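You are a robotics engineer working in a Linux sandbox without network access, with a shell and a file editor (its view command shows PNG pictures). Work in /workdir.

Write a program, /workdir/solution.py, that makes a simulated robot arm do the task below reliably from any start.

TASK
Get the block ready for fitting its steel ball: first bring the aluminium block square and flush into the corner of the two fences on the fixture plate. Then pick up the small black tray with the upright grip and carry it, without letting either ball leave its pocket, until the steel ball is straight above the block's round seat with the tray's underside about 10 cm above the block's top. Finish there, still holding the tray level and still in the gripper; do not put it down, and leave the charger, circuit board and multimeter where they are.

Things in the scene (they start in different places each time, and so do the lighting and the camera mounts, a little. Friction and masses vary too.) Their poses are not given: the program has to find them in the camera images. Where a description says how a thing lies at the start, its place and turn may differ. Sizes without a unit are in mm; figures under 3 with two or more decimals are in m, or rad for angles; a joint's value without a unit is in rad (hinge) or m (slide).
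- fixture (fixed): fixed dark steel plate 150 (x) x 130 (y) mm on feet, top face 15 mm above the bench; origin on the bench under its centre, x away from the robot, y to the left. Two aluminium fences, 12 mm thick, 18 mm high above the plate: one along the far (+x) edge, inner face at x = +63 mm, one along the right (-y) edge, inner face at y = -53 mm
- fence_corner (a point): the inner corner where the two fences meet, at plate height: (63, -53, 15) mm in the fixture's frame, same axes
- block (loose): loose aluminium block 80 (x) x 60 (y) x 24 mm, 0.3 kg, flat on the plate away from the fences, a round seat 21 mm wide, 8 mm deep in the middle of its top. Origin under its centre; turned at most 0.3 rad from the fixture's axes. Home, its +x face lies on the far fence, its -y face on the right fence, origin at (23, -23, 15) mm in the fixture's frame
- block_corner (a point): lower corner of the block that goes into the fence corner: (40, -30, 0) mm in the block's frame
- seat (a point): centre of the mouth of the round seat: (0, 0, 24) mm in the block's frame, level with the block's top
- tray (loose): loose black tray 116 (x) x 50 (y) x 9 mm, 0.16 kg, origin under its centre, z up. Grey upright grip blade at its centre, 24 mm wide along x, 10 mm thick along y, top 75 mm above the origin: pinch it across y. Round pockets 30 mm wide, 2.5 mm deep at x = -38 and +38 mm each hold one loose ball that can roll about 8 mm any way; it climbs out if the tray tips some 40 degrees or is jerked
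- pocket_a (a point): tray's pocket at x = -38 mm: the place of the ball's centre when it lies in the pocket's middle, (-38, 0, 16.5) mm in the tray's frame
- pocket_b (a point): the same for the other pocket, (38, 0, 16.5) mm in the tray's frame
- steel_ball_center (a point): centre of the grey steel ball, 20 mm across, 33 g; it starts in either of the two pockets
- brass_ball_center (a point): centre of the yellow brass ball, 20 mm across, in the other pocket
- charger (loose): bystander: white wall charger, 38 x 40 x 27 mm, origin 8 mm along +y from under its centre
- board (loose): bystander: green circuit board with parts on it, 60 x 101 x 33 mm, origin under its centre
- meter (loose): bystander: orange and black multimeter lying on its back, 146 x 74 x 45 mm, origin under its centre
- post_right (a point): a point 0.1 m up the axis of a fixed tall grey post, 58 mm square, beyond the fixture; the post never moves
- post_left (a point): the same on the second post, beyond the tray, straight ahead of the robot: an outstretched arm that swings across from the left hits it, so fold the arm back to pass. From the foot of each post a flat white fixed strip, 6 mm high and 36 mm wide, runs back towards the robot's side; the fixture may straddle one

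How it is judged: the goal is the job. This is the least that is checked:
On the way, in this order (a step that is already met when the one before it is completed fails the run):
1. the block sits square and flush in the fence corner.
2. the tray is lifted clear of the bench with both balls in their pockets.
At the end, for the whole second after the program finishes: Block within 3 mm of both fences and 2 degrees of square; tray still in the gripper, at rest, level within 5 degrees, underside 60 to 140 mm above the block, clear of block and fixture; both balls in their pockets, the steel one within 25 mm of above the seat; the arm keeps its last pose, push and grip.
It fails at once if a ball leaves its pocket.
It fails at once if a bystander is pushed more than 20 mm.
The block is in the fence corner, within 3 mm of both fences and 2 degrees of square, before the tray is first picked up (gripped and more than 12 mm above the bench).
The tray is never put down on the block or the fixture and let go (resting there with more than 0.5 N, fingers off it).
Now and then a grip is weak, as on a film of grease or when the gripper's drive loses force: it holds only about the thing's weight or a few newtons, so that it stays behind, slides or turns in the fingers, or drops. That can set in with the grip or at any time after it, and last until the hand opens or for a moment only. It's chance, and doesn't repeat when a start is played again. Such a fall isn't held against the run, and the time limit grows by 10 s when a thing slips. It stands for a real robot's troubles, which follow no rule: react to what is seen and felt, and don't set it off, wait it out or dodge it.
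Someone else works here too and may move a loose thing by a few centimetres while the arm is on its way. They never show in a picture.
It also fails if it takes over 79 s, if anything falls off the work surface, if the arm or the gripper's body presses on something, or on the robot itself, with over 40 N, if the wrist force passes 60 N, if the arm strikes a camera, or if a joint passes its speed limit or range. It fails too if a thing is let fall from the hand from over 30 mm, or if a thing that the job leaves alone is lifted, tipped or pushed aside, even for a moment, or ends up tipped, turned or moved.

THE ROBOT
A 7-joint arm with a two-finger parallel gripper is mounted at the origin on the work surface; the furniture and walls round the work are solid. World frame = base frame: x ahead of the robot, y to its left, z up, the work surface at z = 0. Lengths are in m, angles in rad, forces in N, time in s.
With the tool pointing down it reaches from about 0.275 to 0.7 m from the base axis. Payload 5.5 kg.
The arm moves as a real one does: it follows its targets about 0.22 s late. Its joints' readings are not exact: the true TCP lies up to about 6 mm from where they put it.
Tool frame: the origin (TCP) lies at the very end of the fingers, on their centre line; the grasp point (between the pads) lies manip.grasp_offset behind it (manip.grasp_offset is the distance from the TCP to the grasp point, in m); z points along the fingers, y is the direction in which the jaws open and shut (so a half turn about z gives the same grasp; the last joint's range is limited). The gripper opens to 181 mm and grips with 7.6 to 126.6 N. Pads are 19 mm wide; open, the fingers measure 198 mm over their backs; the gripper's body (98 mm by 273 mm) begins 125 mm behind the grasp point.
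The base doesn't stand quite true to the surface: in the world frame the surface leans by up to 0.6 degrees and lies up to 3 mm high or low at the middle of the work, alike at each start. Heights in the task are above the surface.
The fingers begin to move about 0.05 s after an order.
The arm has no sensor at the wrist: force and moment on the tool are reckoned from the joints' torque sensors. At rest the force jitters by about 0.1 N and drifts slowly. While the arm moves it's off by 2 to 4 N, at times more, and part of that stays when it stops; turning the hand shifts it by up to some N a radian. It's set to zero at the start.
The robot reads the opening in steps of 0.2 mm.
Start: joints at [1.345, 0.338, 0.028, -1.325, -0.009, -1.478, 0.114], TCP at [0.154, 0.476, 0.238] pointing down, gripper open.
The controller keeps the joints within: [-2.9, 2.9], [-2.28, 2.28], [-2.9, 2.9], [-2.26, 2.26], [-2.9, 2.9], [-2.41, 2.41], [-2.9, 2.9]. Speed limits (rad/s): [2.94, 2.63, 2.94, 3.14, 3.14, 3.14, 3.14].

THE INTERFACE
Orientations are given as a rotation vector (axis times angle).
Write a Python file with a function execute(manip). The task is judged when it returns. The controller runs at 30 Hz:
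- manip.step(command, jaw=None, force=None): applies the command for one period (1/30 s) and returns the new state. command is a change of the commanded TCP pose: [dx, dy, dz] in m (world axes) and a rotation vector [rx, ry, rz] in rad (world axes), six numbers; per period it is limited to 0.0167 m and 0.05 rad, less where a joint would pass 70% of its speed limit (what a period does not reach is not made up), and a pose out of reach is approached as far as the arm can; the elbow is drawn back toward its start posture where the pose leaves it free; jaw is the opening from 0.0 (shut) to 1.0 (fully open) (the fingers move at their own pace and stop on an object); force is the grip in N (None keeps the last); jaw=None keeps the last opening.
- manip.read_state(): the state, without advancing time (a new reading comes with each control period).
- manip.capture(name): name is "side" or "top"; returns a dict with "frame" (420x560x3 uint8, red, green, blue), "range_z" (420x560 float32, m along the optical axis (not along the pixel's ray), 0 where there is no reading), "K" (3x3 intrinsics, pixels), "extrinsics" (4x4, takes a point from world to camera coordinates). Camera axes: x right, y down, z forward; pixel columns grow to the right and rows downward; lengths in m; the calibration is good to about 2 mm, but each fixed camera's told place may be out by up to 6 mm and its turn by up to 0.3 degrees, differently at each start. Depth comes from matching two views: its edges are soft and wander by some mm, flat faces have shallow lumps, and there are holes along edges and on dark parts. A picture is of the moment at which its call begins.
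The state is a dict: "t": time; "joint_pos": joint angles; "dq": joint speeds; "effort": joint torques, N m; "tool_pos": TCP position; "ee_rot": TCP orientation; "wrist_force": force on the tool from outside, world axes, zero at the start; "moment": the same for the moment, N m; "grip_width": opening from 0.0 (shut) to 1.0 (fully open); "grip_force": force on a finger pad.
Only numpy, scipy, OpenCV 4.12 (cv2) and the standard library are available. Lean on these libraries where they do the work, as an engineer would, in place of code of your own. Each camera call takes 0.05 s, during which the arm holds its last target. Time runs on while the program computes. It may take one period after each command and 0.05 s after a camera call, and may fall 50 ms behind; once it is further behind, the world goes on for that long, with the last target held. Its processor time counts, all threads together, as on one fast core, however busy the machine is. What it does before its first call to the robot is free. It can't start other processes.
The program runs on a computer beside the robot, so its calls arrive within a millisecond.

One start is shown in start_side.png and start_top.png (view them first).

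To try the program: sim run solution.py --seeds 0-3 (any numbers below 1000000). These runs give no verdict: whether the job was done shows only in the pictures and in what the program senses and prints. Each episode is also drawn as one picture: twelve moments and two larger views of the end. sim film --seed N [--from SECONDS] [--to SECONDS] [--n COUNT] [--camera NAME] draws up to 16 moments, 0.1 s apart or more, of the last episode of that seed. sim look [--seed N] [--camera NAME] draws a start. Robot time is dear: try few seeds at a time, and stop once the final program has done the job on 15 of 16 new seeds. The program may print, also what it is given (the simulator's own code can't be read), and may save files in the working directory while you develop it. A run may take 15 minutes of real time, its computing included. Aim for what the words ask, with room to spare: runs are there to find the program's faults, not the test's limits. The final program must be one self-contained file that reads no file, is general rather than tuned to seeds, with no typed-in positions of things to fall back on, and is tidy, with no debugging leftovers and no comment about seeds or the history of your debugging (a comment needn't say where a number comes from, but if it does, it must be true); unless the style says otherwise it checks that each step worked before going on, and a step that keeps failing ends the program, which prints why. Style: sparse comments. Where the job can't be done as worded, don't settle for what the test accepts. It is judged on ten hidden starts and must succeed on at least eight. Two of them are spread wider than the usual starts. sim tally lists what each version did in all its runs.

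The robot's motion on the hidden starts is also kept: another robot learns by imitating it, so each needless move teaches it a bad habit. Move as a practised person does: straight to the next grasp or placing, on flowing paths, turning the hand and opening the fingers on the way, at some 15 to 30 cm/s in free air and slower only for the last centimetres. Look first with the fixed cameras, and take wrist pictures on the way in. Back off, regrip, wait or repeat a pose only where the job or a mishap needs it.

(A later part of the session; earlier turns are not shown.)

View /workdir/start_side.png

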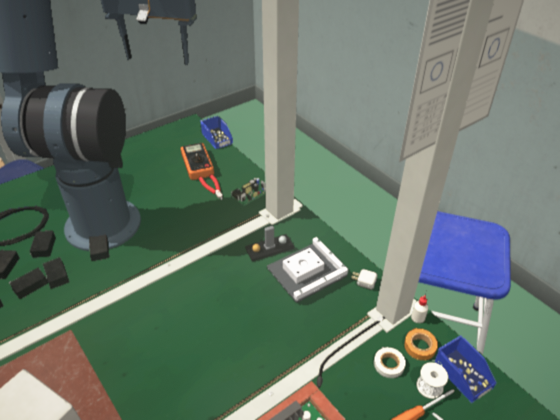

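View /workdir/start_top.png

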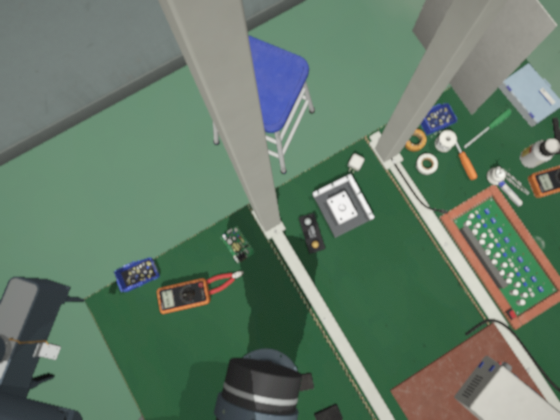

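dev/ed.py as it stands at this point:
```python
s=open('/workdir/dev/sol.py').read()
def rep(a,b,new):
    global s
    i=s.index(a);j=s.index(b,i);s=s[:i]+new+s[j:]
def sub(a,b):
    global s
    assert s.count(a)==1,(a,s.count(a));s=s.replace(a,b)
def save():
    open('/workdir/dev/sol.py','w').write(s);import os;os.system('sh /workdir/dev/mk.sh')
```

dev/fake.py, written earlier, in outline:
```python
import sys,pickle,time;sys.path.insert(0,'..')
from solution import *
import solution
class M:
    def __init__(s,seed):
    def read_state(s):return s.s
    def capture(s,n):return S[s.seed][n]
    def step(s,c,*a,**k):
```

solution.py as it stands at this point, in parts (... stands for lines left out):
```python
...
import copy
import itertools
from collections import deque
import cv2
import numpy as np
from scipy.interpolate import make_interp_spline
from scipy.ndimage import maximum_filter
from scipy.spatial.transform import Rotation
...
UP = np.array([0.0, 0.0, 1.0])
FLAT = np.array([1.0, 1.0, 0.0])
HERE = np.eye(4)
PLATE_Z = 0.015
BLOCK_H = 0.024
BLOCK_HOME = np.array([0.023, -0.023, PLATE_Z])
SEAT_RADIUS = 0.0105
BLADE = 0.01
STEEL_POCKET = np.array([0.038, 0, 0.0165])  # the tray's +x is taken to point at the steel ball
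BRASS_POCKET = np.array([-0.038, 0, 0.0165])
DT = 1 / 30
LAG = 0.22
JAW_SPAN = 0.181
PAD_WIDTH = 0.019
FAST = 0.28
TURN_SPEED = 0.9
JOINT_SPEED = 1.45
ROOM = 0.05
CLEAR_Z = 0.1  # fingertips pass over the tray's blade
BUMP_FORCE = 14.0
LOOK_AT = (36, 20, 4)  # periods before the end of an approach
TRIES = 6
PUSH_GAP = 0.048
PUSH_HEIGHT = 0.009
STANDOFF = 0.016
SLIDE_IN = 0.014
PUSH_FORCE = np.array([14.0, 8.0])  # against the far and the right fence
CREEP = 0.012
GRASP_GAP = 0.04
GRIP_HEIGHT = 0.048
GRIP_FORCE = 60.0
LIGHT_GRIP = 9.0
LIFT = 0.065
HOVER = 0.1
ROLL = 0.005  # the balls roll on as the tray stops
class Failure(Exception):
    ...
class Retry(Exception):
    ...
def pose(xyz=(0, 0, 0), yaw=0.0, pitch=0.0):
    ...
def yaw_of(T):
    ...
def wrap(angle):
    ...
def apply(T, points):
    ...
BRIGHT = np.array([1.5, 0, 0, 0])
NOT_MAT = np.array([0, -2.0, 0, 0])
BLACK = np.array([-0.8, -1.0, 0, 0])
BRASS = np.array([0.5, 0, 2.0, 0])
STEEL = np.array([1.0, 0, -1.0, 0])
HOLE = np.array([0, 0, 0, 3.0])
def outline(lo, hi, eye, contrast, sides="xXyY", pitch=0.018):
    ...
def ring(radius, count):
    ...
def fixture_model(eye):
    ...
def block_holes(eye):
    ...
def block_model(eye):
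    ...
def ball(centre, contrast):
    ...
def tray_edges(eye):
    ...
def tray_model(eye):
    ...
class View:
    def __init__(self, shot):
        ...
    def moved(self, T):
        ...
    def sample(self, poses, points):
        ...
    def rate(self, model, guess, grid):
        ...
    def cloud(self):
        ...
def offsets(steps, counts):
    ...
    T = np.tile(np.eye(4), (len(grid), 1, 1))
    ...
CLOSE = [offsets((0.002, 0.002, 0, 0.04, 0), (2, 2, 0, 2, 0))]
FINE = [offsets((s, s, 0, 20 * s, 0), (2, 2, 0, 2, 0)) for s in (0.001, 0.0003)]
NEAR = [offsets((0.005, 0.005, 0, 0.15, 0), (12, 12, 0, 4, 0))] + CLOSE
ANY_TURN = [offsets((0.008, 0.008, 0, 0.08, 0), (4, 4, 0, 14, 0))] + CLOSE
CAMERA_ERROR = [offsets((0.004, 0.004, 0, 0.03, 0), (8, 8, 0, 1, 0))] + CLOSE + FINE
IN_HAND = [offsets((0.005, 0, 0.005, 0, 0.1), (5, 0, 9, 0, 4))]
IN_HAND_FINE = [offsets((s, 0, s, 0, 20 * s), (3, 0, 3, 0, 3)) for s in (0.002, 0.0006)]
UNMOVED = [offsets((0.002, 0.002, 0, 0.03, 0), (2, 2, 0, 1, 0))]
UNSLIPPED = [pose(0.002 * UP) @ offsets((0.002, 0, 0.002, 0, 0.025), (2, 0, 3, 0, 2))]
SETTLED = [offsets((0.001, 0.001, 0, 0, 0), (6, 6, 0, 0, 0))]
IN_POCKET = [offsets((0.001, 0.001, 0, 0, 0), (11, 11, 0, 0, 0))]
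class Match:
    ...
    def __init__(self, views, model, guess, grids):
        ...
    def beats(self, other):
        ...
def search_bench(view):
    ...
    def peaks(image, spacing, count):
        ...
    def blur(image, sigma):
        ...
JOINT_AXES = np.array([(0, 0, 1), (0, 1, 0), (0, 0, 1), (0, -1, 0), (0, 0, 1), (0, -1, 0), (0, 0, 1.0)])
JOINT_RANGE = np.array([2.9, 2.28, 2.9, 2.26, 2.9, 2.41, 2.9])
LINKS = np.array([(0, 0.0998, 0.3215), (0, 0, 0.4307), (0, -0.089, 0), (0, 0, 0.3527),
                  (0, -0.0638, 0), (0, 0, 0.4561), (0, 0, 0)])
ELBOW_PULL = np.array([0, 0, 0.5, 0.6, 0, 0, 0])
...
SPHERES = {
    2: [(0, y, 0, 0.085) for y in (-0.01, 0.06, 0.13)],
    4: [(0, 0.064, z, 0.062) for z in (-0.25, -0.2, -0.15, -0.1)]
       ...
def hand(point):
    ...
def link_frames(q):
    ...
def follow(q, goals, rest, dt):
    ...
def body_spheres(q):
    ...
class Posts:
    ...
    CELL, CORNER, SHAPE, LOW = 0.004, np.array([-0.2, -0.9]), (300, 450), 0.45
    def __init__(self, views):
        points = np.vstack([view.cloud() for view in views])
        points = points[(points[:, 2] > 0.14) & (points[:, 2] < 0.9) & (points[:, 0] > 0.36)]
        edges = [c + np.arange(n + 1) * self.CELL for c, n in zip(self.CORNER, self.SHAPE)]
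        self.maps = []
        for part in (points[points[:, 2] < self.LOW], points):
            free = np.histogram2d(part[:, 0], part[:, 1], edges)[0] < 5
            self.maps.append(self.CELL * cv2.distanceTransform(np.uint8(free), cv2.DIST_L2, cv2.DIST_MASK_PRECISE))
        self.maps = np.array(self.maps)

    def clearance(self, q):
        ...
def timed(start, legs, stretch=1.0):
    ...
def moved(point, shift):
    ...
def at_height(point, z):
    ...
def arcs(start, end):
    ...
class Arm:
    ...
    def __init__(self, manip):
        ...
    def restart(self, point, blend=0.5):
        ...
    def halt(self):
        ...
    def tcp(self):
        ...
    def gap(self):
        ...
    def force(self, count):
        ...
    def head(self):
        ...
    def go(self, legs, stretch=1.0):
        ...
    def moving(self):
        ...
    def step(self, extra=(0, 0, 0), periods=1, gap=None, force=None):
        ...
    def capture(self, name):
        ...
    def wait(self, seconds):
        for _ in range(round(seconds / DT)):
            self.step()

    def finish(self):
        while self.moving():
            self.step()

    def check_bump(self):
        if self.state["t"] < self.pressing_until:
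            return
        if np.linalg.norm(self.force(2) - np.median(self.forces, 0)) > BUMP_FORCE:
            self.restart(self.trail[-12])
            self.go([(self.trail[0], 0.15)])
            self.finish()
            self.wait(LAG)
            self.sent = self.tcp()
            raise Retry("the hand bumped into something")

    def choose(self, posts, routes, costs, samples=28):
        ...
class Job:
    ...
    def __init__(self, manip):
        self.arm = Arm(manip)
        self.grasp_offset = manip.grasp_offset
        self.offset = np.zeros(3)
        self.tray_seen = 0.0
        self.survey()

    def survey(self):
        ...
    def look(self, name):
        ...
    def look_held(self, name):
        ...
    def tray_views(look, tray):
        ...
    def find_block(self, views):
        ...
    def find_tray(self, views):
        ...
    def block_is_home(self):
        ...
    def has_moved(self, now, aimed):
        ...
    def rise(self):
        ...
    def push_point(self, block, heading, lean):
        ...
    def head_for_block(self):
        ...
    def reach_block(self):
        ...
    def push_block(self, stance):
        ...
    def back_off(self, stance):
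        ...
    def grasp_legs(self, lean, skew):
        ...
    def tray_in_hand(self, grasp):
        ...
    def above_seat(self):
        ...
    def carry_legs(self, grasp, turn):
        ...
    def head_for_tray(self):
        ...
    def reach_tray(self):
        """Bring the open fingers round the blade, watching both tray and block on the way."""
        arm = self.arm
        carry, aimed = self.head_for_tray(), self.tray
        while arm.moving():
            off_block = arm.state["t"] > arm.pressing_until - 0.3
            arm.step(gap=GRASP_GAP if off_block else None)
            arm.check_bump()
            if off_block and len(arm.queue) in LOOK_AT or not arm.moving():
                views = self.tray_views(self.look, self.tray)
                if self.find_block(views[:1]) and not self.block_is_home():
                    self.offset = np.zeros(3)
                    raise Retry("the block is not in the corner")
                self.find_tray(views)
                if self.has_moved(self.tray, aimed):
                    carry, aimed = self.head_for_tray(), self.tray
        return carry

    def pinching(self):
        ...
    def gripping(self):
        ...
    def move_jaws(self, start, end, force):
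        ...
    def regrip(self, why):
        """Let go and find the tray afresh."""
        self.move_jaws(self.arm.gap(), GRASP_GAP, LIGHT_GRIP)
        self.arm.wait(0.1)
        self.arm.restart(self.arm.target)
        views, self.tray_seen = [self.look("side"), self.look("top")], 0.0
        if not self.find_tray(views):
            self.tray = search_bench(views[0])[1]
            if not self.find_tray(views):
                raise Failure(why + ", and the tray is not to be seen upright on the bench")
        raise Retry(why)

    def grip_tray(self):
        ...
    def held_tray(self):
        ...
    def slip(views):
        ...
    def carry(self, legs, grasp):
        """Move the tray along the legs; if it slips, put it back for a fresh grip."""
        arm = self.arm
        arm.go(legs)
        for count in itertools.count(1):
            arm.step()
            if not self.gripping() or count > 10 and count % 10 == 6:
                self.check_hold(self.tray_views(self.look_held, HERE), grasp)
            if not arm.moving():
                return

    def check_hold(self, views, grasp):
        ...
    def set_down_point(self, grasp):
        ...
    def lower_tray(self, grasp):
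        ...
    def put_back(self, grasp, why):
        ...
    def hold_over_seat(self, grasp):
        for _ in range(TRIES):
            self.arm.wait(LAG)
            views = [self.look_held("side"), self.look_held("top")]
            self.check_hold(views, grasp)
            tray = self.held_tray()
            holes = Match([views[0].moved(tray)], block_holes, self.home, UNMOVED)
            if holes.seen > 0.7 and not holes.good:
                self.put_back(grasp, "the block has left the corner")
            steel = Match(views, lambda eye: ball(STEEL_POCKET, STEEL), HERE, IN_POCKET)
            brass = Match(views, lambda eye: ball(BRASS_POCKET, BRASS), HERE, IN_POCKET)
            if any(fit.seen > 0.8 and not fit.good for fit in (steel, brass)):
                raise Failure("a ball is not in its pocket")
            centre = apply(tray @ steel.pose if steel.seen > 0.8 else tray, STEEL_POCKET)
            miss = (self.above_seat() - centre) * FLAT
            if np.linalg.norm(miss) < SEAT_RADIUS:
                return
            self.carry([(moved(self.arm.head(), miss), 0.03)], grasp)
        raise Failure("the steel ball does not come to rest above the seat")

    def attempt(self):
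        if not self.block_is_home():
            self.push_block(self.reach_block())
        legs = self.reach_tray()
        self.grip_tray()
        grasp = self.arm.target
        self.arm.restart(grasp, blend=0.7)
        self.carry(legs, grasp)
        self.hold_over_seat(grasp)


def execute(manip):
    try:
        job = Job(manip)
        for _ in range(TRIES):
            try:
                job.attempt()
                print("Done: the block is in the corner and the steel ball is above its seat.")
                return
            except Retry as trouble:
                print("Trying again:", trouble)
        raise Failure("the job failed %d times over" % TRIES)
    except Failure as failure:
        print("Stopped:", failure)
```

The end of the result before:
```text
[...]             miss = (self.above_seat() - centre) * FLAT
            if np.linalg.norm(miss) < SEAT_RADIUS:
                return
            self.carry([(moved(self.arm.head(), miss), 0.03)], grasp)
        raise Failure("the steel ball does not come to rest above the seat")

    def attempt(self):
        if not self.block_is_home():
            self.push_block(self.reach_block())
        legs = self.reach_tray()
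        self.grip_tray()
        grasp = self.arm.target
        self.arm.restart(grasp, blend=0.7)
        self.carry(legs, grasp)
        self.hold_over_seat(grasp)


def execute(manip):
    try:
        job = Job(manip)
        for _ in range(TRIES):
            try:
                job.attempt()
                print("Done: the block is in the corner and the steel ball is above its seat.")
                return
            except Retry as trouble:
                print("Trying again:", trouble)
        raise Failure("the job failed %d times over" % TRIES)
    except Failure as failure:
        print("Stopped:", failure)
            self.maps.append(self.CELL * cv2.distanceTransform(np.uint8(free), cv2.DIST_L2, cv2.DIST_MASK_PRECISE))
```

```bash
cd /workdir/dev; python3 - <<'E'
from ed import *
sub('''            self.wait(LAG)
            self.sent = self.tcp()
''','''            self.settle(LAG)
''')
sub('''    def check_bump(self):''','''    def settle(self, seconds):
        """Come to rest, and make up whatever part of an abrupt command the controller cut off."""
        self.restart(self.target)
        self.wait(seconds)
        if np.linalg.norm(self.state["tool_pos"] - self.target[:3]) > 0.005:
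            self.sent = self.tcp()

    def check_bump(self):''')
sub('''        self.arm.wait(0.1)
        self.arm.restart(self.arm.target)
''','''        self.arm.settle(0.1)
''')
sub('''            self.finish()
            self.settle(LAG)''','''            self.finish()
            self.settle(2 * LAG)''')
sub('''            self.maps.append(self.CELL * cv2.distanceTransform(np.uint8(free), cv2.DIST_L2, cv2.DIST_MASK_PRECISE))
        self.maps = np.array(self.maps)''','''            maps.append(cv2.distanceTransform(np.uint8(free), cv2.DIST_L2, cv2.DIST_MASK_PRECISE))
        self.maps = self.CELL * np.array(maps)''')
sub("        self.maps = []\n","        maps = []\n")
sub('''            if np.linalg.norm(miss) < SEAT_RADIUS:
                return
''','''            if np.linalg.norm(miss) < SEAT_RADIUS:
                return np.linalg.norm(miss)
''')
sub('''        self.hold_over_seat(grasp)
''','''        miss = self.hold_over_seat(grasp)
        block = np.linalg.inv(self.home) @ self.block
        print("Done: block seen %.1f mm and %.1f degrees from home, steel ball %.1f mm from above the seat."
              % (1e3 * np.linalg.norm(block[:2, 3]), abs(np.degrees(yaw_of(block))), 1e3 * miss))
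''')
sub('''                print("Done: the block is in the corner and the steel ball is above its seat.")
''','')
sub("        self.tray_seen = 0.0\n        self.survey()","        self.tray_seen = 0.0\n        self.in_hand = None\n        self.survey()")
sub("            if off_block and len(arm.queue) in LOOK_AT or not","            if (off_block and len(arm.queue) in LOOK_AT) or not")
sub("or count > 10 and count % 10 == 6:","or (count > 10 and count % 10 == 6):")
save()
E
cat > t8.py <<'E'
from fake import *
from scipy.spatial.distance import cdist
solution.print=lambda *a:None
R=[]
fing=np.array([(x,g*y,z) for x in(-.0095,0,.0095) for g in(1,-1) for y in(.024,.034) for z in np.arange(0,-.1,-.005)])
blade=np.array([(x,y,z) for x in(-.012,0,.012) for y in(-.005,.005) for z in np.arange(.01,.076,.005)])
for s in sorted(S):
    m=M(s);j=Job(m);j.posts=P;j.reach_block();d=[9,9]
    a=j.arm;T=list(a.trail)
    while a.moving(): a.step();T.append(a.target)
    pts=np.vstack([apply(hand(t),fing) for t in T])
    R.append((cdist(pts,apply(j.tray,blade)).min(),cdist(pts,apply(j.tray,[STEEL_POCKET,BRASS_POCKET])).min()-.01,s))
R=np.array(R);print(R[np.argsort(R[:,0])[:5]],R[np.argsort(R[:,1])[:5]])
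E
OMP_NUM_THREADS=1 python3 t8.py; cd ..; sed -n '1,/-- the job/p' solution.py
```

```text
[[ 0.033  0.055 38.   ]
 [ 0.034  0.044 36.   ]
 [ 0.034  0.048 23.   ]
 [ 0.036  0.053 22.   ]
 [ 0.036  0.049 32.   ]] [[ 0.046  0.034 59.   ]
 [ 0.056  0.04   2.   ]
 [ 0.034  0.044 36.   ]
 [ 0.05   0.045 89.   ]
 [ 0.052  0.046 84.   ]]
"""Push the block into the fence corner, then hold the tray with its steel ball above the seat."""
import copy
import itertools
from collections import deque

import cv2
import numpy as np
from scipy.interpolate import make_interp_spline
from scipy.ndimage import maximum_filter
from scipy.spatial.transform import Rotation

cv2.setNumThreads(1)

UP = np.array([0.0, 0.0, 1.0])
FLAT = np.array([1.0, 1.0, 0.0])
HERE = np.eye(4)

PLATE_Z = 0.015
BLOCK_H = 0.024
BLOCK_HOME = np.array([0.023, -0.023, PLATE_Z])
SEAT_RADIUS = 0.0105
BLADE = 0.01
STEEL_POCKET = np.array([0.038, 0, 0.0165])  # the tray's +x is taken to point at the steel ball
BRASS_POCKET = np.array([-0.038, 0, 0.0165])

DT = 1 / 30
LAG = 0.22
JAW_SPAN = 0.181
PAD_WIDTH = 0.019

FAST = 0.28
TURN_SPEED = 0.9
JOINT_SPEED = 1.45
ROOM = 0.05
CLEAR_Z = 0.1  # fingertips pass over the tray's blade
BUMP_FORCE = 14.0
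LOOK_AT = (36, 20, 4)  # periods before the end of an approach
TRIES = 6

PUSH_GAP = 0.048
PUSH_HEIGHT = 0.009
STANDOFF = 0.016
SLIDE_IN = 0.014
PUSH_FORCE = np.array([14.0, 8.0])  # against the far and the right fence
CREEP = 0.012

GRASP_GAP = 0.04
GRIP_HEIGHT = 0.048
GRIP_FORCE = 60.0
LIGHT_GRIP = 9.0
LIFT = 0.065
HOVER = 0.1
ROLL = 0.005  # the balls roll on as the tray stops


class Failure(Exception):
    """The job cannot go on."""


class Retry(Exception):
    """A step went wrong, and the hand is empty and free to try again."""


def pose(xyz=(0, 0, 0), yaw=0.0, pitch=0.0):
    c, s, cp, sp = np.cos(yaw), np.sin(yaw), np.cos(pitch), np.sin(pitch)
    return np.array([[c * cp, -s, c * sp, xyz[0]], [s * cp, c, s * sp, xyz[1]],
                     [-sp, 0, cp, xyz[2]], [0, 0, 0, 1.0]])


def yaw_of(T):
    return np.arctan2(-T[0, 1], T[1, 1])


def wrap(angle):
    return (angle + np.pi) % (2 * np.pi) - np.pi


def apply(T, points):
    return np.asarray(points) @ T[:3, :3].T + T[:3, 3]


# ---------------------------------------------------------------- vision
# A model is a list of point pairs astride a thing's edges, each with the colour contrast
# expected between them. Depth is too rough for poses: it marks obstacles and hidden points.

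# weights on (log brightness, greenness, yellowness, dark spot)
BRIGHT = np.array([1.5, 0, 0, 0])
NOT_MAT = np.array([0, -2.0, 0, 0])
BLACK = np.array([-0.8, -1.0, 0, 0])
BRASS = np.array([0.5, 0, 2.0, 0])
STEEL = np.array([1.0, 0, -1.0, 0])
HOLE = np.array([0, 0, 0, 3.0])


def outline(lo, hi, eye, contrast, sides="xXyY", pitch=0.018):
    """Pairs astride the silhouette of a box; side "x" faces -x, side "X" faces +x."""
    pairs = []
    for side in sides:
        axis, sign = "xy".index(side.lower()), 1 if side.isupper() else -1
        p, out = np.zeros(3), sign * 0.003 * np.eye(3)[axis]
        p[axis] = hi[axis] if sign > 0 else lo[axis]
        p[2] = lo[2] if (eye - p) @ out > 0 else hi[2]
        count = max(1, round((hi[1 - axis] - lo[1 - axis]) / pitch))
        for along in np.linspace(lo[1 - axis], hi[1 - axis], 2 * count + 1)[1::2]:
            p[1 - axis] = along
            pairs.append(np.r_[p - out, p + out, contrast])
    return pairs


def ring(radius, count):
    a = np.arange(count) * 2 * np.pi / count
    return radius * np.column_stack([np.cos(a), np.sin(a), 0 * a])


def fixture_model(eye):
    pairs = outline((-0.075, -0.053, 0.012), (0.063, 0.065, PLATE_Z), eye, NOT_MAT, "xY")
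    # a fence's side may look like its top or like the plate, so both its edges are tried
    for z in (PLATE_Z, 0.033):
        pairs += outline((0.063, -0.053, z), (0.075, 0.065, 0.033), eye, 0.8 * BRIGHT, "xXY", 0.022)
        pairs += outline((-0.075, -0.065, z), (0.063, -0.053, 0.033), eye, 0.8 * BRIGHT, "xyY", 0.022)
    return pairs


def block_holes(eye):
    holes = np.array([(x, y, BLOCK_H) for x in (-0.03, 0.03) for y in (-0.02, 0.02)])
    return [np.r_[hole + 0.15 * d, hole + d, HOLE] for hole in holes for d in ring(0.007, 6)]


def block_model(eye):
    return outline((-0.04, -0.03, 0), (0.04, 0.03, BLOCK_H), eye, BRIGHT, pitch=0.014) + block_holes(eye)


def ball(centre, contrast):
    return [np.r_[centre + 0.3 * d, centre + d - 0.0075 * UP, contrast] for d in ring(0.018, 6)]


def tray_edges(eye):
    blade_top = (-0.012, -0.005, 0.075), (0.012, 0.005, 0.075)
    return (outline((-0.0575, -0.0245, 0), (0.0575, 0.0245, 0.009), eye, BLACK, pitch=0.01)
            + outline(*blade_top, eye, BRIGHT, "xX", 0.003) + outline(*blade_top, eye, BRIGHT, "yY", 0.012))


def tray_model(eye):
    return tray_edges(eye) + ball(STEEL_POCKET, STEEL) + ball(BRASS_POCKET, BRASS)


class View:
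    def __init__(self, shot):
        self.shot = shot
        self.to_world = np.linalg.inv(shot["extrinsics"])
        r, g, b = cv2.split(shot["frame"].astype(np.float32) + 10)
        grey = (r + g + b) / 3
        bright = np.log(grey)
        patch = np.ones((5, 5), np.uint8)
        self.colour = cv2.merge([bright, np.maximum(g - np.maximum(r, b), 0) * 1.3 / grey,
                                 np.maximum(r - b, 0) / grey,
                                 cv2.morphologyEx(bright, cv2.MORPH_BLACKHAT, patch)])
        self.nearest = cv2.erode(np.where(shot["range_z"] > 0, shot["range_z"], np.float32(9)), patch)

    def moved(self, T):
        view = copy.copy(self)
        view.to_world = T @ self.to_world
        return view

    def sample(self, poses, points):
        """Colour features of the points under each pose, and whether nothing hides them."""
        points = np.column_stack([points, np.ones(len(points))]).astype(np.float32)
        projection = self.shot["K"] @ np.linalg.inv(self.to_world)[:3]
        u, v, z = (projection @ poses).astype(np.float32).transpose(1, 0, 2) @ points.T
        u, v = u / z, v / z
        return (cv2.remap(self.colour, u, v, cv2.INTER_LINEAR),
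                cv2.remap(self.nearest, u, v, cv2.INTER_NEAREST) > z - 0.08)

    def rate(self, model, guess, grid):
        """For each pose on the grid: the contrast found, and the share of the model in view."""
        pairs = np.array(model(apply(np.linalg.inv(guess), self.to_world[:3, 3])), np.float32)
        inner, outer = (self.sample(guess @ grid, p) for p in (pairs[:, :3], pairs[:, 3:6]))
        clear = inner[1] & outer[1]
        contrast = np.einsum("pnc,nc->pn", inner[0] - outer[0], pairs[:, 6:])
        return np.array([(np.tanh(contrast) * clear).mean(1), clear.mean(1)])

    def cloud(self):
        z = self.shot["range_z"]
        jumps = cv2.morphologyEx(cv2.medianBlur(z, 3), cv2.MORPH_GRADIENT, np.ones((3, 3)))
        v, u = np.nonzero((jumps < 0.03) & (z > 0))
        rays = np.column_stack([u, v, np.ones(len(u))]) @ np.linalg.inv(self.shot["K"]).T
        return apply(self.to_world, rays * z[v, u, None])


def offsets(steps, counts):
    """Poses on a grid over x, y, z, yaw and pitch, with counts steps to each side."""
    axes = [np.arange(-n, n + 1) * step for step, n in zip(steps, counts)]
    grid = np.stack(np.meshgrid(*axes, indexing="ij"), -1).reshape(-1, 5)
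    T = np.tile(np.eye(4), (len(grid), 1, 1))
    T[:, :3, :3] = Rotation.from_euler("ZY", grid[:, 3:]).as_matrix()
    T[:, :3, 3] = grid[:, :3]
    return T


CLOSE = [offsets((0.002, 0.002, 0, 0.04, 0), (2, 2, 0, 2, 0))]
FINE = [offsets((s, s, 0, 20 * s, 0), (2, 2, 0, 2, 0)) for s in (0.001, 0.0003)]
NEAR = [offsets((0.005, 0.005, 0, 0.15, 0), (12, 12, 0, 4, 0))] + CLOSE
ANY_TURN = [offsets((0.008, 0.008, 0, 0.08, 0), (4, 4, 0, 14, 0))] + CLOSE
CAMERA_ERROR = [offsets((0.004, 0.004, 0, 0.03, 0), (8, 8, 0, 1, 0))] + CLOSE + FINE
IN_HAND = [offsets((0.005, 0, 0.005, 0, 0.1), (5, 0, 9, 0, 4))]
IN_HAND_FINE = [offsets((s, 0, s, 0, 20 * s), (3, 0, 3, 0, 3)) for s in (0.002, 0.0006)]
UNMOVED = [offsets((0.002, 0.002, 0, 0.03, 0), (2, 2, 0, 1, 0))]
UNSLIPPED = [pose(0.002 * UP) @ offsets((0.002, 0, 0.002, 0, 0.025), (2, 0, 3, 0, 2))]
SETTLED = [offsets((0.001, 0.001, 0, 0, 0), (6, 6, 0, 0, 0))]
IN_POCKET = [offsets((0.001, 0.001, 0, 0, 0), (11, 11, 0, 0, 0))]


class Match:
    """The best pose of a model near a guess, how well it fits and how much of it was in view."""

    def __init__(self, views, model, guess, grids):
        self.pose = guess
        for grid in grids:
            score, seen = sum(view.rate(model, self.pose, grid) for view in views)
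            merit = score / np.sqrt(seen + 0.2)
            best = np.argmax(merit)
            self.pose, self.seen, self.merit = self.pose @ grid[best], seen[best], merit[best]
            self.quality = score[best] / max(self.seen, 0.1)
        self.good = self.quality > 0.22 and self.seen > 0.2

    def beats(self, other):
        return self.good and self.merit > other.merit + 0.07


def search_bench(view):
    """Rough poses of the fixture and the tray, anywhere within reach."""
    cell = 0.004
    x, y = np.mgrid[0.1:0.85:cell, -0.75:0.75:cell]
    rows = np.array([pose((a, 0, 0.02)) for a in x[:, 0]])
    colour, clear = view.sample(rows, np.column_stack([0 * y[0], y[0], 0 * y[0]]))
    bright, green, yellow, _ = colour.transpose(2, 0, 1)

    def peaks(image, spacing, count):
        top = (image == maximum_filter(image, spacing)) & clear & (np.hypot(x, y) < 0.82)
        return np.column_stack([x[top], y[top], 0 * x[top]])[np.argsort(-image[top])[:count]]

    def blur(image, sigma):
        return cv2.GaussianBlur(image.astype(np.float32), (0, 0), sigma / cell)

    metal = np.clip(bright - 4.0, 0, None) * (green < 0.15) * (yellow < 0.25) * clear
    fixtures = [Match([view], fixture_model, pose(p), ANY_TURN)
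                for p in peaks(blur(metal, 0.035) - blur(metal, 0.08), 11, 6)]
    about_brass = np.array([pose(yaw=a) @ pose(-BRASS_POCKET * FLAT) for a in np.arange(0, 2 * np.pi, 0.08)])
    trays = [Match([view], tray_model, pose(p), [about_brass] + CLOSE)
             for p in peaks(blur(yellow, 0.005) - 2 * blur(yellow, 0.016), 7, 12)]
    return [max(found, key=lambda m: m.quality * min(m.seen, 0.7)).pose for found in (fixtures, trays)]


# ---------------------------------------------------------------- arm model

JOINT_AXES = np.array([(0, 0, 1), (0, 1, 0), (0, 0, 1), (0, -1, 0), (0, 0, 1), (0, -1, 0), (0, 0, 1.0)])
JOINT_RANGE = np.array([2.9, 2.28, 2.9, 2.26, 2.9, 2.41, 2.9])
LINKS = np.array([(0, 0.0998, 0.3215), (0, 0, 0.4307), (0, -0.089, 0), (0, 0, 0.3527),
                  (0, -0.0638, 0), (0, 0, 0.4561), (0, 0, 0)])
ELBOW_PULL = np.array([0, 0, 0.5, 0.6, 0, 0, 0])
# spheres (x, y, z, radius) that cover the links, by link
SPHERES = {
    2: [(0, y, 0, 0.085) for y in (-0.01, 0.06, 0.13)],
    4: [(0, 0.064, z, 0.062) for z in (-0.25, -0.2, -0.15, -0.1)]
       + [(x, y, z, 0.022) for y in (0, 0.135)
          for x, z, _ in np.vstack([ring(0.035, 8), [(0, -0.075, 0)]])],
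    6: [(x, y, z, 0.012) for x in (-0.027, 0.027) for y in np.linspace(-0.127, 0.127, 7)
        for z in (-0.15, -0.205, -0.26)]
       + [(0, y, z, 0.012) for y in (-0.025, 0.025) for z in (-0.09, -0.125)]
       + [(0.04, 0, -0.16, 0.03), (0, 0, -0.31, 0.04), (0, 0, -0.38, 0.04)],
}


def hand(point):
    """TCP pose of a waypoint (x, y, z, heading, lean): the jaws lie level across the heading."""
    return pose(point[:3], point[3], -point[4]) * (1, -1, -1, 1)


def link_frames(q):
    R, p, frames = np.eye(3), np.zeros((len(q), 3)), []
    turns = Rotation.from_rotvec((q.T[..., None] * JOINT_AXES[:, None]).reshape(-1, 3)).as_matrix()
    for turn, link in zip(turns.reshape(7, -1, 3, 3), LINKS):
        R = R @ turn
        p = p + R @ link
        frames.append((R, p))
    return frames


def follow(q, goals, rest, dt):
    """The joint angles that the controller will reach on its way from q to the TCP poses."""
    for _ in range(2):
        frames = link_frames(q)
        R, p = frames[-1]
        axes = np.stack([f[0] @ a for f, a in zip(frames, JOINT_AXES)], 1)
        origins = np.stack([0 * p] + [f[1] for f in frames[:-1]], 1)
        J = np.concatenate([np.cross(axes, p[:, None] - origins), axes], 2).transpose(0, 2, 1)
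        turn = (goals[:, :3, :3] * (-1, -1, 1)) @ R.transpose(0, 2, 1)
        error = np.hstack([goals[:, :3, 3] - p, Rotation.from_matrix(turn).as_rotvec()])
        pull = ELBOW_PULL * (rest - q) * dt / 2
        rhs = error[..., None] - J @ pull[..., None]
        JT = J.transpose(0, 2, 1)
        q = q + pull + (JT @ np.linalg.solve(J @ JT + 2e-4 * np.eye(6), rhs))[..., 0]
    return q


def body_spheres(q):
    frames, parts = link_frames(q), []
    for link, spheres in SPHERES.items():
        R, p = frames[link]
        parts.append(np.array(spheres)[:, :3] @ R.transpose(0, 2, 1) + p[:, None])
    return np.concatenate(parts, 1), np.concatenate([np.array(s)[:, 3] for s in SPHERES.values()])


class Posts:
    """Distance maps of what stands tall ahead of the robot: one low down and one at any height."""
    CELL, CORNER, SHAPE, LOW = 0.004, np.array([-0.2, -0.9]), (300, 450), 0.45

    def __init__(self, views):
        points = np.vstack([view.cloud() for view in views])
        points = points[(points[:, 2] > 0.14) & (points[:, 2] < 0.9) & (points[:, 0] > 0.36)]
        edges = [c + np.arange(n + 1) * self.CELL for c, n in zip(self.CORNER, self.SHAPE)]
        maps = []
        for part in (points[points[:, 2] < self.LOW], points):
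            free = np.histogram2d(part[:, 0], part[:, 1], edges)[0] < 5
            maps.append(cv2.distanceTransform(np.uint8(free), cv2.DIST_L2, cv2.DIST_MASK_PRECISE))
        self.maps = self.CELL * np.array(maps)

    def clearance(self, q):
        centres, radii = body_spheres(q)
        cells = np.clip((centres[..., :2] - self.CORNER) / self.CELL, 0, np.array(self.SHAPE) - 1).astype(int)
        high = (centres[..., 2] + radii > self.LOW).astype(int)
        to_posts = self.maps[high, cells[..., 0], cells[..., 1]] - radii
        to_base = (np.linalg.norm(centres[..., :2], axis=2) - radii - 0.14)[:, -len(SPHERES[6]):]
        return np.minimum(to_posts.min(1), to_base.min(1))


# ---------------------------------------------------------------- motion

def timed(start, legs, stretch=1.0):
    """Times and waypoints of a route given as legs (waypoint, speed)."""
    points = np.array([start] + [point for point, _ in legs])
    steps = np.diff(points, axis=0)
    spans = np.maximum(np.linalg.norm(steps[:, :3], axis=1) / [speed for _, speed in legs],
                       np.linalg.norm(steps[:, 3:], axis=1) / TURN_SPEED)
    return np.r_[0, np.cumsum(spans * stretch + 1e-6)], points


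def moved(point, shift):
    return point + np.r_[shift, 0, 0]


def at_height(point, z):
    return moved(point, (z - point[2]) * UP)


def arcs(start, end):
    """The straight way from start to end, and arcs that draw the hand in towards the base."""
    yield [(end, FAST)]
    u = np.linspace(0, 1, 13)[1:, None]
    first, last = np.arctan2(start[1], start[0]), np.arctan2(end[1], end[0])
    for share, radius in itertools.product((0.85, 1.0), (0.28, 0.33, 0.38, 0.43)):
        middle = start + (end - start) * (0, 0, 0.65, 0.75, 0)
        middle[:2] = radius * pose(yaw=first + share * (last - first))[:2, 0]
        yield [(p, FAST) for p in (1 - u) ** 2 * start + 2 * u * (1 - u) * middle + u ** 2 * end]


class Arm:
    """Runs along a queue of waypoints, smoothed so that corners blend and the route can change."""

    def __init__(self, manip):
        self.manip = manip
        self.state = manip.read_state()
        self.rest = self.state["joint_pos"]
        self.sent = self.tcp()
        self.target = np.r_[self.sent[:3, 3], np.arctan2(self.sent[1, 0], self.sent[0, 0]), 0]
        self.trail = deque([self.target] * 30, 30)
        self.forces = deque([self.state["wrist_force"]] * 15, 15)
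        self.pressing_until = 0.0
        self.restart(self.target)

    def restart(self, point, blend=0.5):
        self.window = np.hanning(round(blend / DT) + 2)[1:-1]
        self.recent = deque([point] * len(self.window), len(self.window))
        self.queue = deque()

    def halt(self):
        self.recent.extend([self.target] * len(self.window))
        self.queue.clear()

    def tcp(self):
        T = pose(self.state["tool_pos"])
        T[:3, :3] = Rotation.from_rotvec(self.state["ee_rot"]).as_matrix()
        return T

    def gap(self):
        return self.state["grip_width"] * JAW_SPAN

    def force(self, count):
        return np.mean(list(self.forces)[-count:], 0)

    def head(self):
        return self.recent[-1]

    def go(self, legs, stretch=1.0):
        times, points = timed(self.head(), legs, stretch)
        at = np.linspace(0, times[-1], int(np.ceil(times[-1] / DT)) + 1)[1:]
        self.queue = deque(make_interp_spline(times, points, k=1)(at))

    def moving(self):
        return bool(self.queue) or np.ptp(self.recent, axis=0).max() > 1e-4

    def step(self, extra=(0, 0, 0), periods=1, gap=None, force=None):
        for _ in range(periods):
            self.recent.append(self.queue.popleft() if self.queue else self.head())
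        change = moved(np.average(self.recent, 0, self.window), extra) - self.target
        excess = max(1, np.linalg.norm(change[:3]) / 0.016, np.linalg.norm(change[3:]) / 0.048)
        self.target = self.target + change / excess
        T = hand(self.target)
        turn = Rotation.from_matrix(T[:3, :3] @ self.sent[:3, :3].T).as_rotvec()
        self.state = self.manip.step(np.r_[T[:3, 3] - self.sent[:3, 3], turn],
                                     None if gap is None else gap / JAW_SPAN, force)
        self.sent = T
        self.trail.append(self.target)
        self.forces.append(self.state["wrist_force"])

    def capture(self, name):
        # a capture holds the target, so get ahead first where the joints have speed to spare
        pace = np.linalg.norm(self.trail[-1] - self.trail[-2]) / DT
        if self.moving() and pace < 0.2 and np.abs(self.state["dq"]).max() < 0.7:
            self.step(periods=2)
        self.state = self.manip.read_state()
        return self.manip.capture(name)

    def wait(self, seconds):
        for _ in range(round(seconds / DT)):
            self.step()

    def finish(self):
        while self.moving():
            self.step()

    def settle(self, seconds):
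        """Come to rest, and make up whatever part of an abrupt command the controller cut off."""
        self.restart(self.target)
        self.wait(seconds)
        if np.linalg.norm(self.state["tool_pos"] - self.target[:3]) > 0.005:
            self.sent = self.tcp()

    def check_bump(self):
        if self.state["t"] < self.pressing_until:
            return
        if np.linalg.norm(self.force(2) - np.median(self.forces, 0)) > BUMP_FORCE:
            self.restart(self.trail[-12])
            self.go([(self.trail[0], 0.15)])
            self.finish()
            self.settle(2 * LAG)
            raise Retry("the hand bumped into something")

    def choose(self, posts, routes, costs, samples=28):
        """The cheapest route with room to posts and joint limits, and how much to slow each leg."""
        goals, spans, leg_of = [], [], []
        for legs in routes:
            times, points = timed(self.head(), legs)
            at = np.sort(np.r_[np.linspace(0, times[-1], samples - 2)[1:-1], times[-4:]])
            goals.append([hand(p) for p in make_interp_spline(times, points, k=1)(at)])
            spans.append(np.diff(at, prepend=0))
            leg_of.append(np.searchsorted(times[1:], at))
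        q = np.tile(self.state["joint_pos"], (len(routes), 1))
        q = follow(q, hand(self.head())[None], self.rest, 0)
        room, haste = np.full(len(routes), np.inf), []
        for goal, span in zip(np.swapaxes(goals, 0, 1), np.transpose(spans)):
            before, q = q, follow(q, goal, self.rest, span[:, None])
            haste.append(np.maximum(np.abs(q - before).max(1) / np.maximum(span, 0.08) / JOINT_SPEED, 1))
            slack = np.minimum((JOINT_RANGE - np.abs(q)).min(1), -q[:, [3, 5]].max(1) - 0.3)
            room = np.minimum.reduce([room, posts.clearance(q), 0.5 * slack])
        haste = np.transpose(haste)
        best = np.argmin(costs + haste.max(1) + 3000 * np.maximum(ROOM - room, 0) ** 2)
        if room[best] < -0.005:
            raise Failure("no route passes clear of the posts")
        stretch = np.ones(len(routes[best]))
        np.maximum.at(stretch, leg_of[best], haste[best])
        return best, stretch


# ---------------------------------------------------------------- the job
```

```bash
cd /workdir; sim run solution.py --seeds 200-203; sim run solution.py --seeds 204-207
```

```text
seed 200: ran (22.3 s, 0.1 s of it while the program computed)
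  peaks (forces smoothed over 0.04 s; joint_speed as a share of its limit): {'wrist_N': 30.71, 'joint_speed': 0.44}
  printed:
    Trying again: the block is not in the corner
    Done: block seen 0.8 mm and 0.3 degrees from home, steel ball 2.0 mm from above the seat.
seed 201: ran (22.31 s, 0.17 s of it while the program computed)
  peaks (forces smoothed over 0.04 s; joint_speed as a share of its limit): {'wrist_N': 34.93, 'joint_speed': 0.44}
  printed:
    Trying again: the block is not in the corner
    Done: block seen 0.3 mm and 0.3 degrees from home, steel ball 5.0 mm from above the seat.
seed 202: ran (15.92 s, 0.17 s of it while the program computed)
  peaks (forces smoothed over 0.04 s; joint_speed as a share of its limit): {'wrist_N': 13.8, 'joint_speed': 0.45}
  printed:
    Done: block seen 1.0 mm and 0.3 degrees from home, steel ball 3.0 mm from above the seat.
seed 203: ran (29.07 s, 0.2 s of it while the program computed)
  peaks (forces smoothed over 0.04 s; joint_speed as a share of its limit): {'wrist_N': 28.29, 'joint_speed': 0.44}
  printed:
    Trying again: the block is not in the corner
    Trying again: the fences did not stop the block where expected
    Done: block seen 0.2 mm and 0.0 degrees from home, steel ball 9.7 mm from above the seat.
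seed 200 drawn, picture: /workdir/pics/film_27_200.png
seed 201 drawn, picture: /workdir/pics/film_27_201.png
seed 202 drawn, picture: /workdir/pics/film_27_202.png
seed 203 drawn, picture: /workdir/pics/film_27_203.png
4 run
seed 204: ran (15.47 s, 0.11 s of it while the program computed)
  peaks (forces smoothed over 0.04 s; joint_speed as a share of its limit): {'wrist_N': 14.16, 'joint_speed': 0.38}
  printed:
    Done: block seen 0.7 mm and 0.3 degrees from home, steel ball 2.2 mm from above the seat.
seed 205: ran (15.78 s, 0.17 s of it while the program computed)
  peaks (forces smoothed over 0.04 s; joint_speed as a share of its limit): {'wrist_N': 26.89, 'joint_speed': 0.4}
  printed:
    Done: block seen 2.3 mm and 0.5 degrees from home, steel ball 4.7 mm from above the seat.
seed 206: ran (15.28 s, 0.15 s of it while the program computed)
  peaks (forces smoothed over 0.04 s; joint_speed as a share of its limit): {'wrist_N': 18.4, 'joint_speed': 0.42}
  printed:
    Done: block seen 0.4 mm and 0.3 degrees from home, steel ball 4.4 mm from above the seat.
seed 207: ran (16.15 s, 0.18 s of it while the program computed)
  peaks (forces smoothed over 0.04 s; joint_speed as a share of its limit): {'wrist_N': 20.73, 'joint_speed': 0.41}
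  printed:
    Done: block seen 1.0 mm and 0.0 degrees from home, steel ball 4.7 mm from above the seat.
seed 204 drawn, picture: /workdir/pics/film_31_204.png
seed 205 drawn, picture: /workdir/pics/film_31_205.png
seed 206 drawn, picture: /workdir/pics/film_31_206.png
seed 207 drawn, picture: /workdir/pics/film_31_207.png
4 run
```

```bash
cd /workdir; rm dev/logs/*; for s in 200 201 203; do sim run dev/run.py --seeds $s | grep -v " [TH] q"; done
```

```text
seed 200: ran (22.28 s, 0.15 s of it while the program computed)
  peaks (forces smoothed over 0.04 s; joint_speed as a share of its limit): {'wrist_N': 31.16, 'joint_speed': 0.44}
  printed:
    0.05 B q 0.55 0.72 seen 2.00 moved 6.8 [-29.6  24.8] 10.9
    shifts [0.0012 0.0049] [ 0.375 -0.418] [ 0.4483 -0.2413]
    choose 4 0.05 1.0
    2.98 B q 0.69 0.97 seen 1.00 moved 0.3 [-29.3  24.9] 10.9
    3.57 B q 0.69 0.97 seen 1.00 moved 0.0 [-29.3  24.9] 10.9
    4.18 B q 0.69 0.97 seen 1.00 moved 0.0 [-29.3  24.9] 10.9
    8.47 felt [0.008  0.0019] [ 9.9823 20.873 ] True
    choose 0 0.092 1.0
    9.70 B q 0.66 0.96 seen 1.00 moved 4.9 [-4.3  2.3] 0.0
    Trying again: the block is not in the corner
    choose 0 0.101 1.0
    9.88 B q 0.63 0.96 seen 1.00 moved 0.3 [-4.6  2.3] 0.0
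    10.47 B q 0.62 0.96 seen 1.00 moved 0.3 [-4.3  2.3] -0.3
    11.08 B q 0.62 0.97 seen 1.00 moved 0.0 [-4.3  2.3] 0.0
    15.00 felt [-0.0077  0.0015] [9.3753 7.0785] True
    choose 0 0.108 1.0
    16.23 B q 0.67 0.97 seen 1.00 moved 0.8 [-0.3  0.7] 0.3
    16.85 B q 0.64 0.97 seen 1.00 moved 0.3 [-0.3  1. ] 0.3
    17.43 B q 0.64 0.97 seen 1.00 moved 0.3 [-0.3  0.7] 0.3
    grip [-2.  3.  0.] 0.643735232560531 0.5227272727272727
    holes 0.96 1.00 balls 0.87 1.00 0.91 1.00 miss [ 0.0004 -0.0019 -0.    ] 0.1397835537785061
    Done: block seen 0.8 mm and 0.3 degrees from home, steel ball 2.0 mm from above the seat.
    /workdir/dev/logs/219972777.pkl
seed 200 drawn, picture: /workdir/pics/film_32_200.png
1 run
seed 201: ran (22.17 s, 0.1 s of it while the program computed)
  peaks (forces smoothed over 0.04 s; joint_speed as a share of its limit): {'wrist_N': 35.16, 'joint_speed': 0.44}
  printed:
    0.05 B q 0.50 0.66 seen 2.00 moved 15.2 [-34.7  32.7] 3.9
    shifts [0.0026 0.0011] [ 0.5091 -0.3831] [ 0.533  -0.1195]
    choose 30 0.058 1.0
    2.87 B q 0.67 0.93 seen 1.00 moved 0.6 [-34.7  33.3] 3.9
    3.45 B q 0.68 0.93 seen 1.00 moved 0.0 [-34.7  33.3] 4.2
    4.07 B q 0.67 0.91 seen 1.00 moved 0.0 [-34.7  33.3] 4.2
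    8.12 felt [0.0031 0.0034] [12.843  20.6691] True
    choose 24 0.042 1.22
    9.25 B q 0.58 0.92 seen 1.00 moved 6.9 [-6.   3.5] 4.8
    Trying again: the block is not in the corner
    choose 27 0.095 1.31
    9.40 B q 0.61 0.92 seen 1.00 moved 0.0 [-6.   3.5] 4.8
    9.98 B q 0.60 0.92 seen 1.00 moved 0.0 [-6.   3.5] 4.8
    10.60 B q 0.60 0.92 seen 1.00 moved 0.0 [-6.   3.5] 4.8
    13.88 felt [-0.0039  0.0051] [10.1393 10.3479] True
    choose 24 0.047 1.23
    15.02 B q 0.60 0.92 seen 1.00 moved 0.3 [0.  0.3] 0.3
    15.60 B q 0.59 0.91 seen 1.00 moved 0.0 [0.  0.3] 0.3
    16.22 B q 0.60 0.92 seen 1.00 moved 0.0 [0.  0.3] 0.3
    16.80 B q 0.60 0.92 seen 1.00 moved 0.0 [0.  0.3] 0.3
    grip [-1.  2.  0.] 0.42809763976505827 0.6363636363636364
    holes 0.87 0.71 balls 0.46 0.67 0.82 2.00 miss [-0.0009 -0.0054 -0.    ] 0.14003358549086864
    Done: block seen 0.3 mm and 0.3 degrees from home, steel ball 5.5 mm from above the seat.
    /workdir/dev/logs/220018017.pkl
seed 201 drawn, picture: /workdir/pics/film_33_201.png
1 run
seed 203: ran (29.08 s, 0.18 s of it while the program computed)
  peaks (forces smoothed over 0.04 s; joint_speed as a share of its limit): {'wrist_N': 28.14, 'joint_speed': 0.44}
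  printed:
    0.05 B q 0.63 0.69 seen 2.00 moved 2.6 [-21.3  21. ] 4.1
    shifts [ 0.0011 -0.003 ] [ 0.4079 -0.3821] [ 0.4246 -0.1567]
    choose 3 0.051 1.0
    2.92 B q 0.80 0.95 seen 1.00 moved 0.3 [-21.  21.] 3.8
    3.50 B q 0.80 0.95 seen 1.00 moved 0.0 [-21.  21.] 3.8
    4.12 B q 0.79 0.95 seen 1.00 moved 0.0 [-21.  21.] 3.8
    8.50 felt [0.0033 0.0058] [ 9.6424 21.025 ] True
    choose 0 0.054 1.0
    9.47 B q 0.58 0.93 seen 1.00 moved 5.8 [-5.7  1. ] 0.8
    Trying again: the block is not in the corner
    choose 0 0.095 1.0
    9.95 B q 0.61 0.95 seen 1.00 moved 0.4 [-6.   0.7] 0.8
    10.57 B q 0.60 0.95 seen 1.00 moved 0.3 [-6.3  0.7] 1.1
    20.68 felt [-0.0062  0.0055] [1.833  7.7324] False
    21.68 B q 0.57 0.95 seen 1.00 moved 8.3 [-0.2  0.2] 0.3
    Trying again: the fences did not stop the block where expected
    choose 0 0.057 1.0
    22.20 B q 0.59 0.95 seen 1.00 moved 0.0 [-0.2  0.2] 0.3
    22.83 B q 0.63 0.95 seen 1.00 moved 0.0 [-0.2  0.2] 0.3
    23.45 B q 0.64 0.94 seen 1.00 moved 0.0 [-0.2  0.2] 0.3
    24.03 B q 0.64 0.94 seen 1.00 moved 0.0 [-0.2  0.2] 0.3
    grip [-3. -4.  0.] 0.4702277183532715 0.7272727272727273
    holes 0.94 1.00 balls 0.90 1.00 0.89 2.00 miss [ 0.0052 -0.0083 -0.    ] 0.13991683814256373
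    Done: block seen 0.3 mm and 0.3 degrees from home, steel ball 9.7 mm from above the seat.
    /workdir/dev/logs/220081943.pkl
seed 203 drawn, picture: /workdir/pics/film_34_203.png
1 run
```

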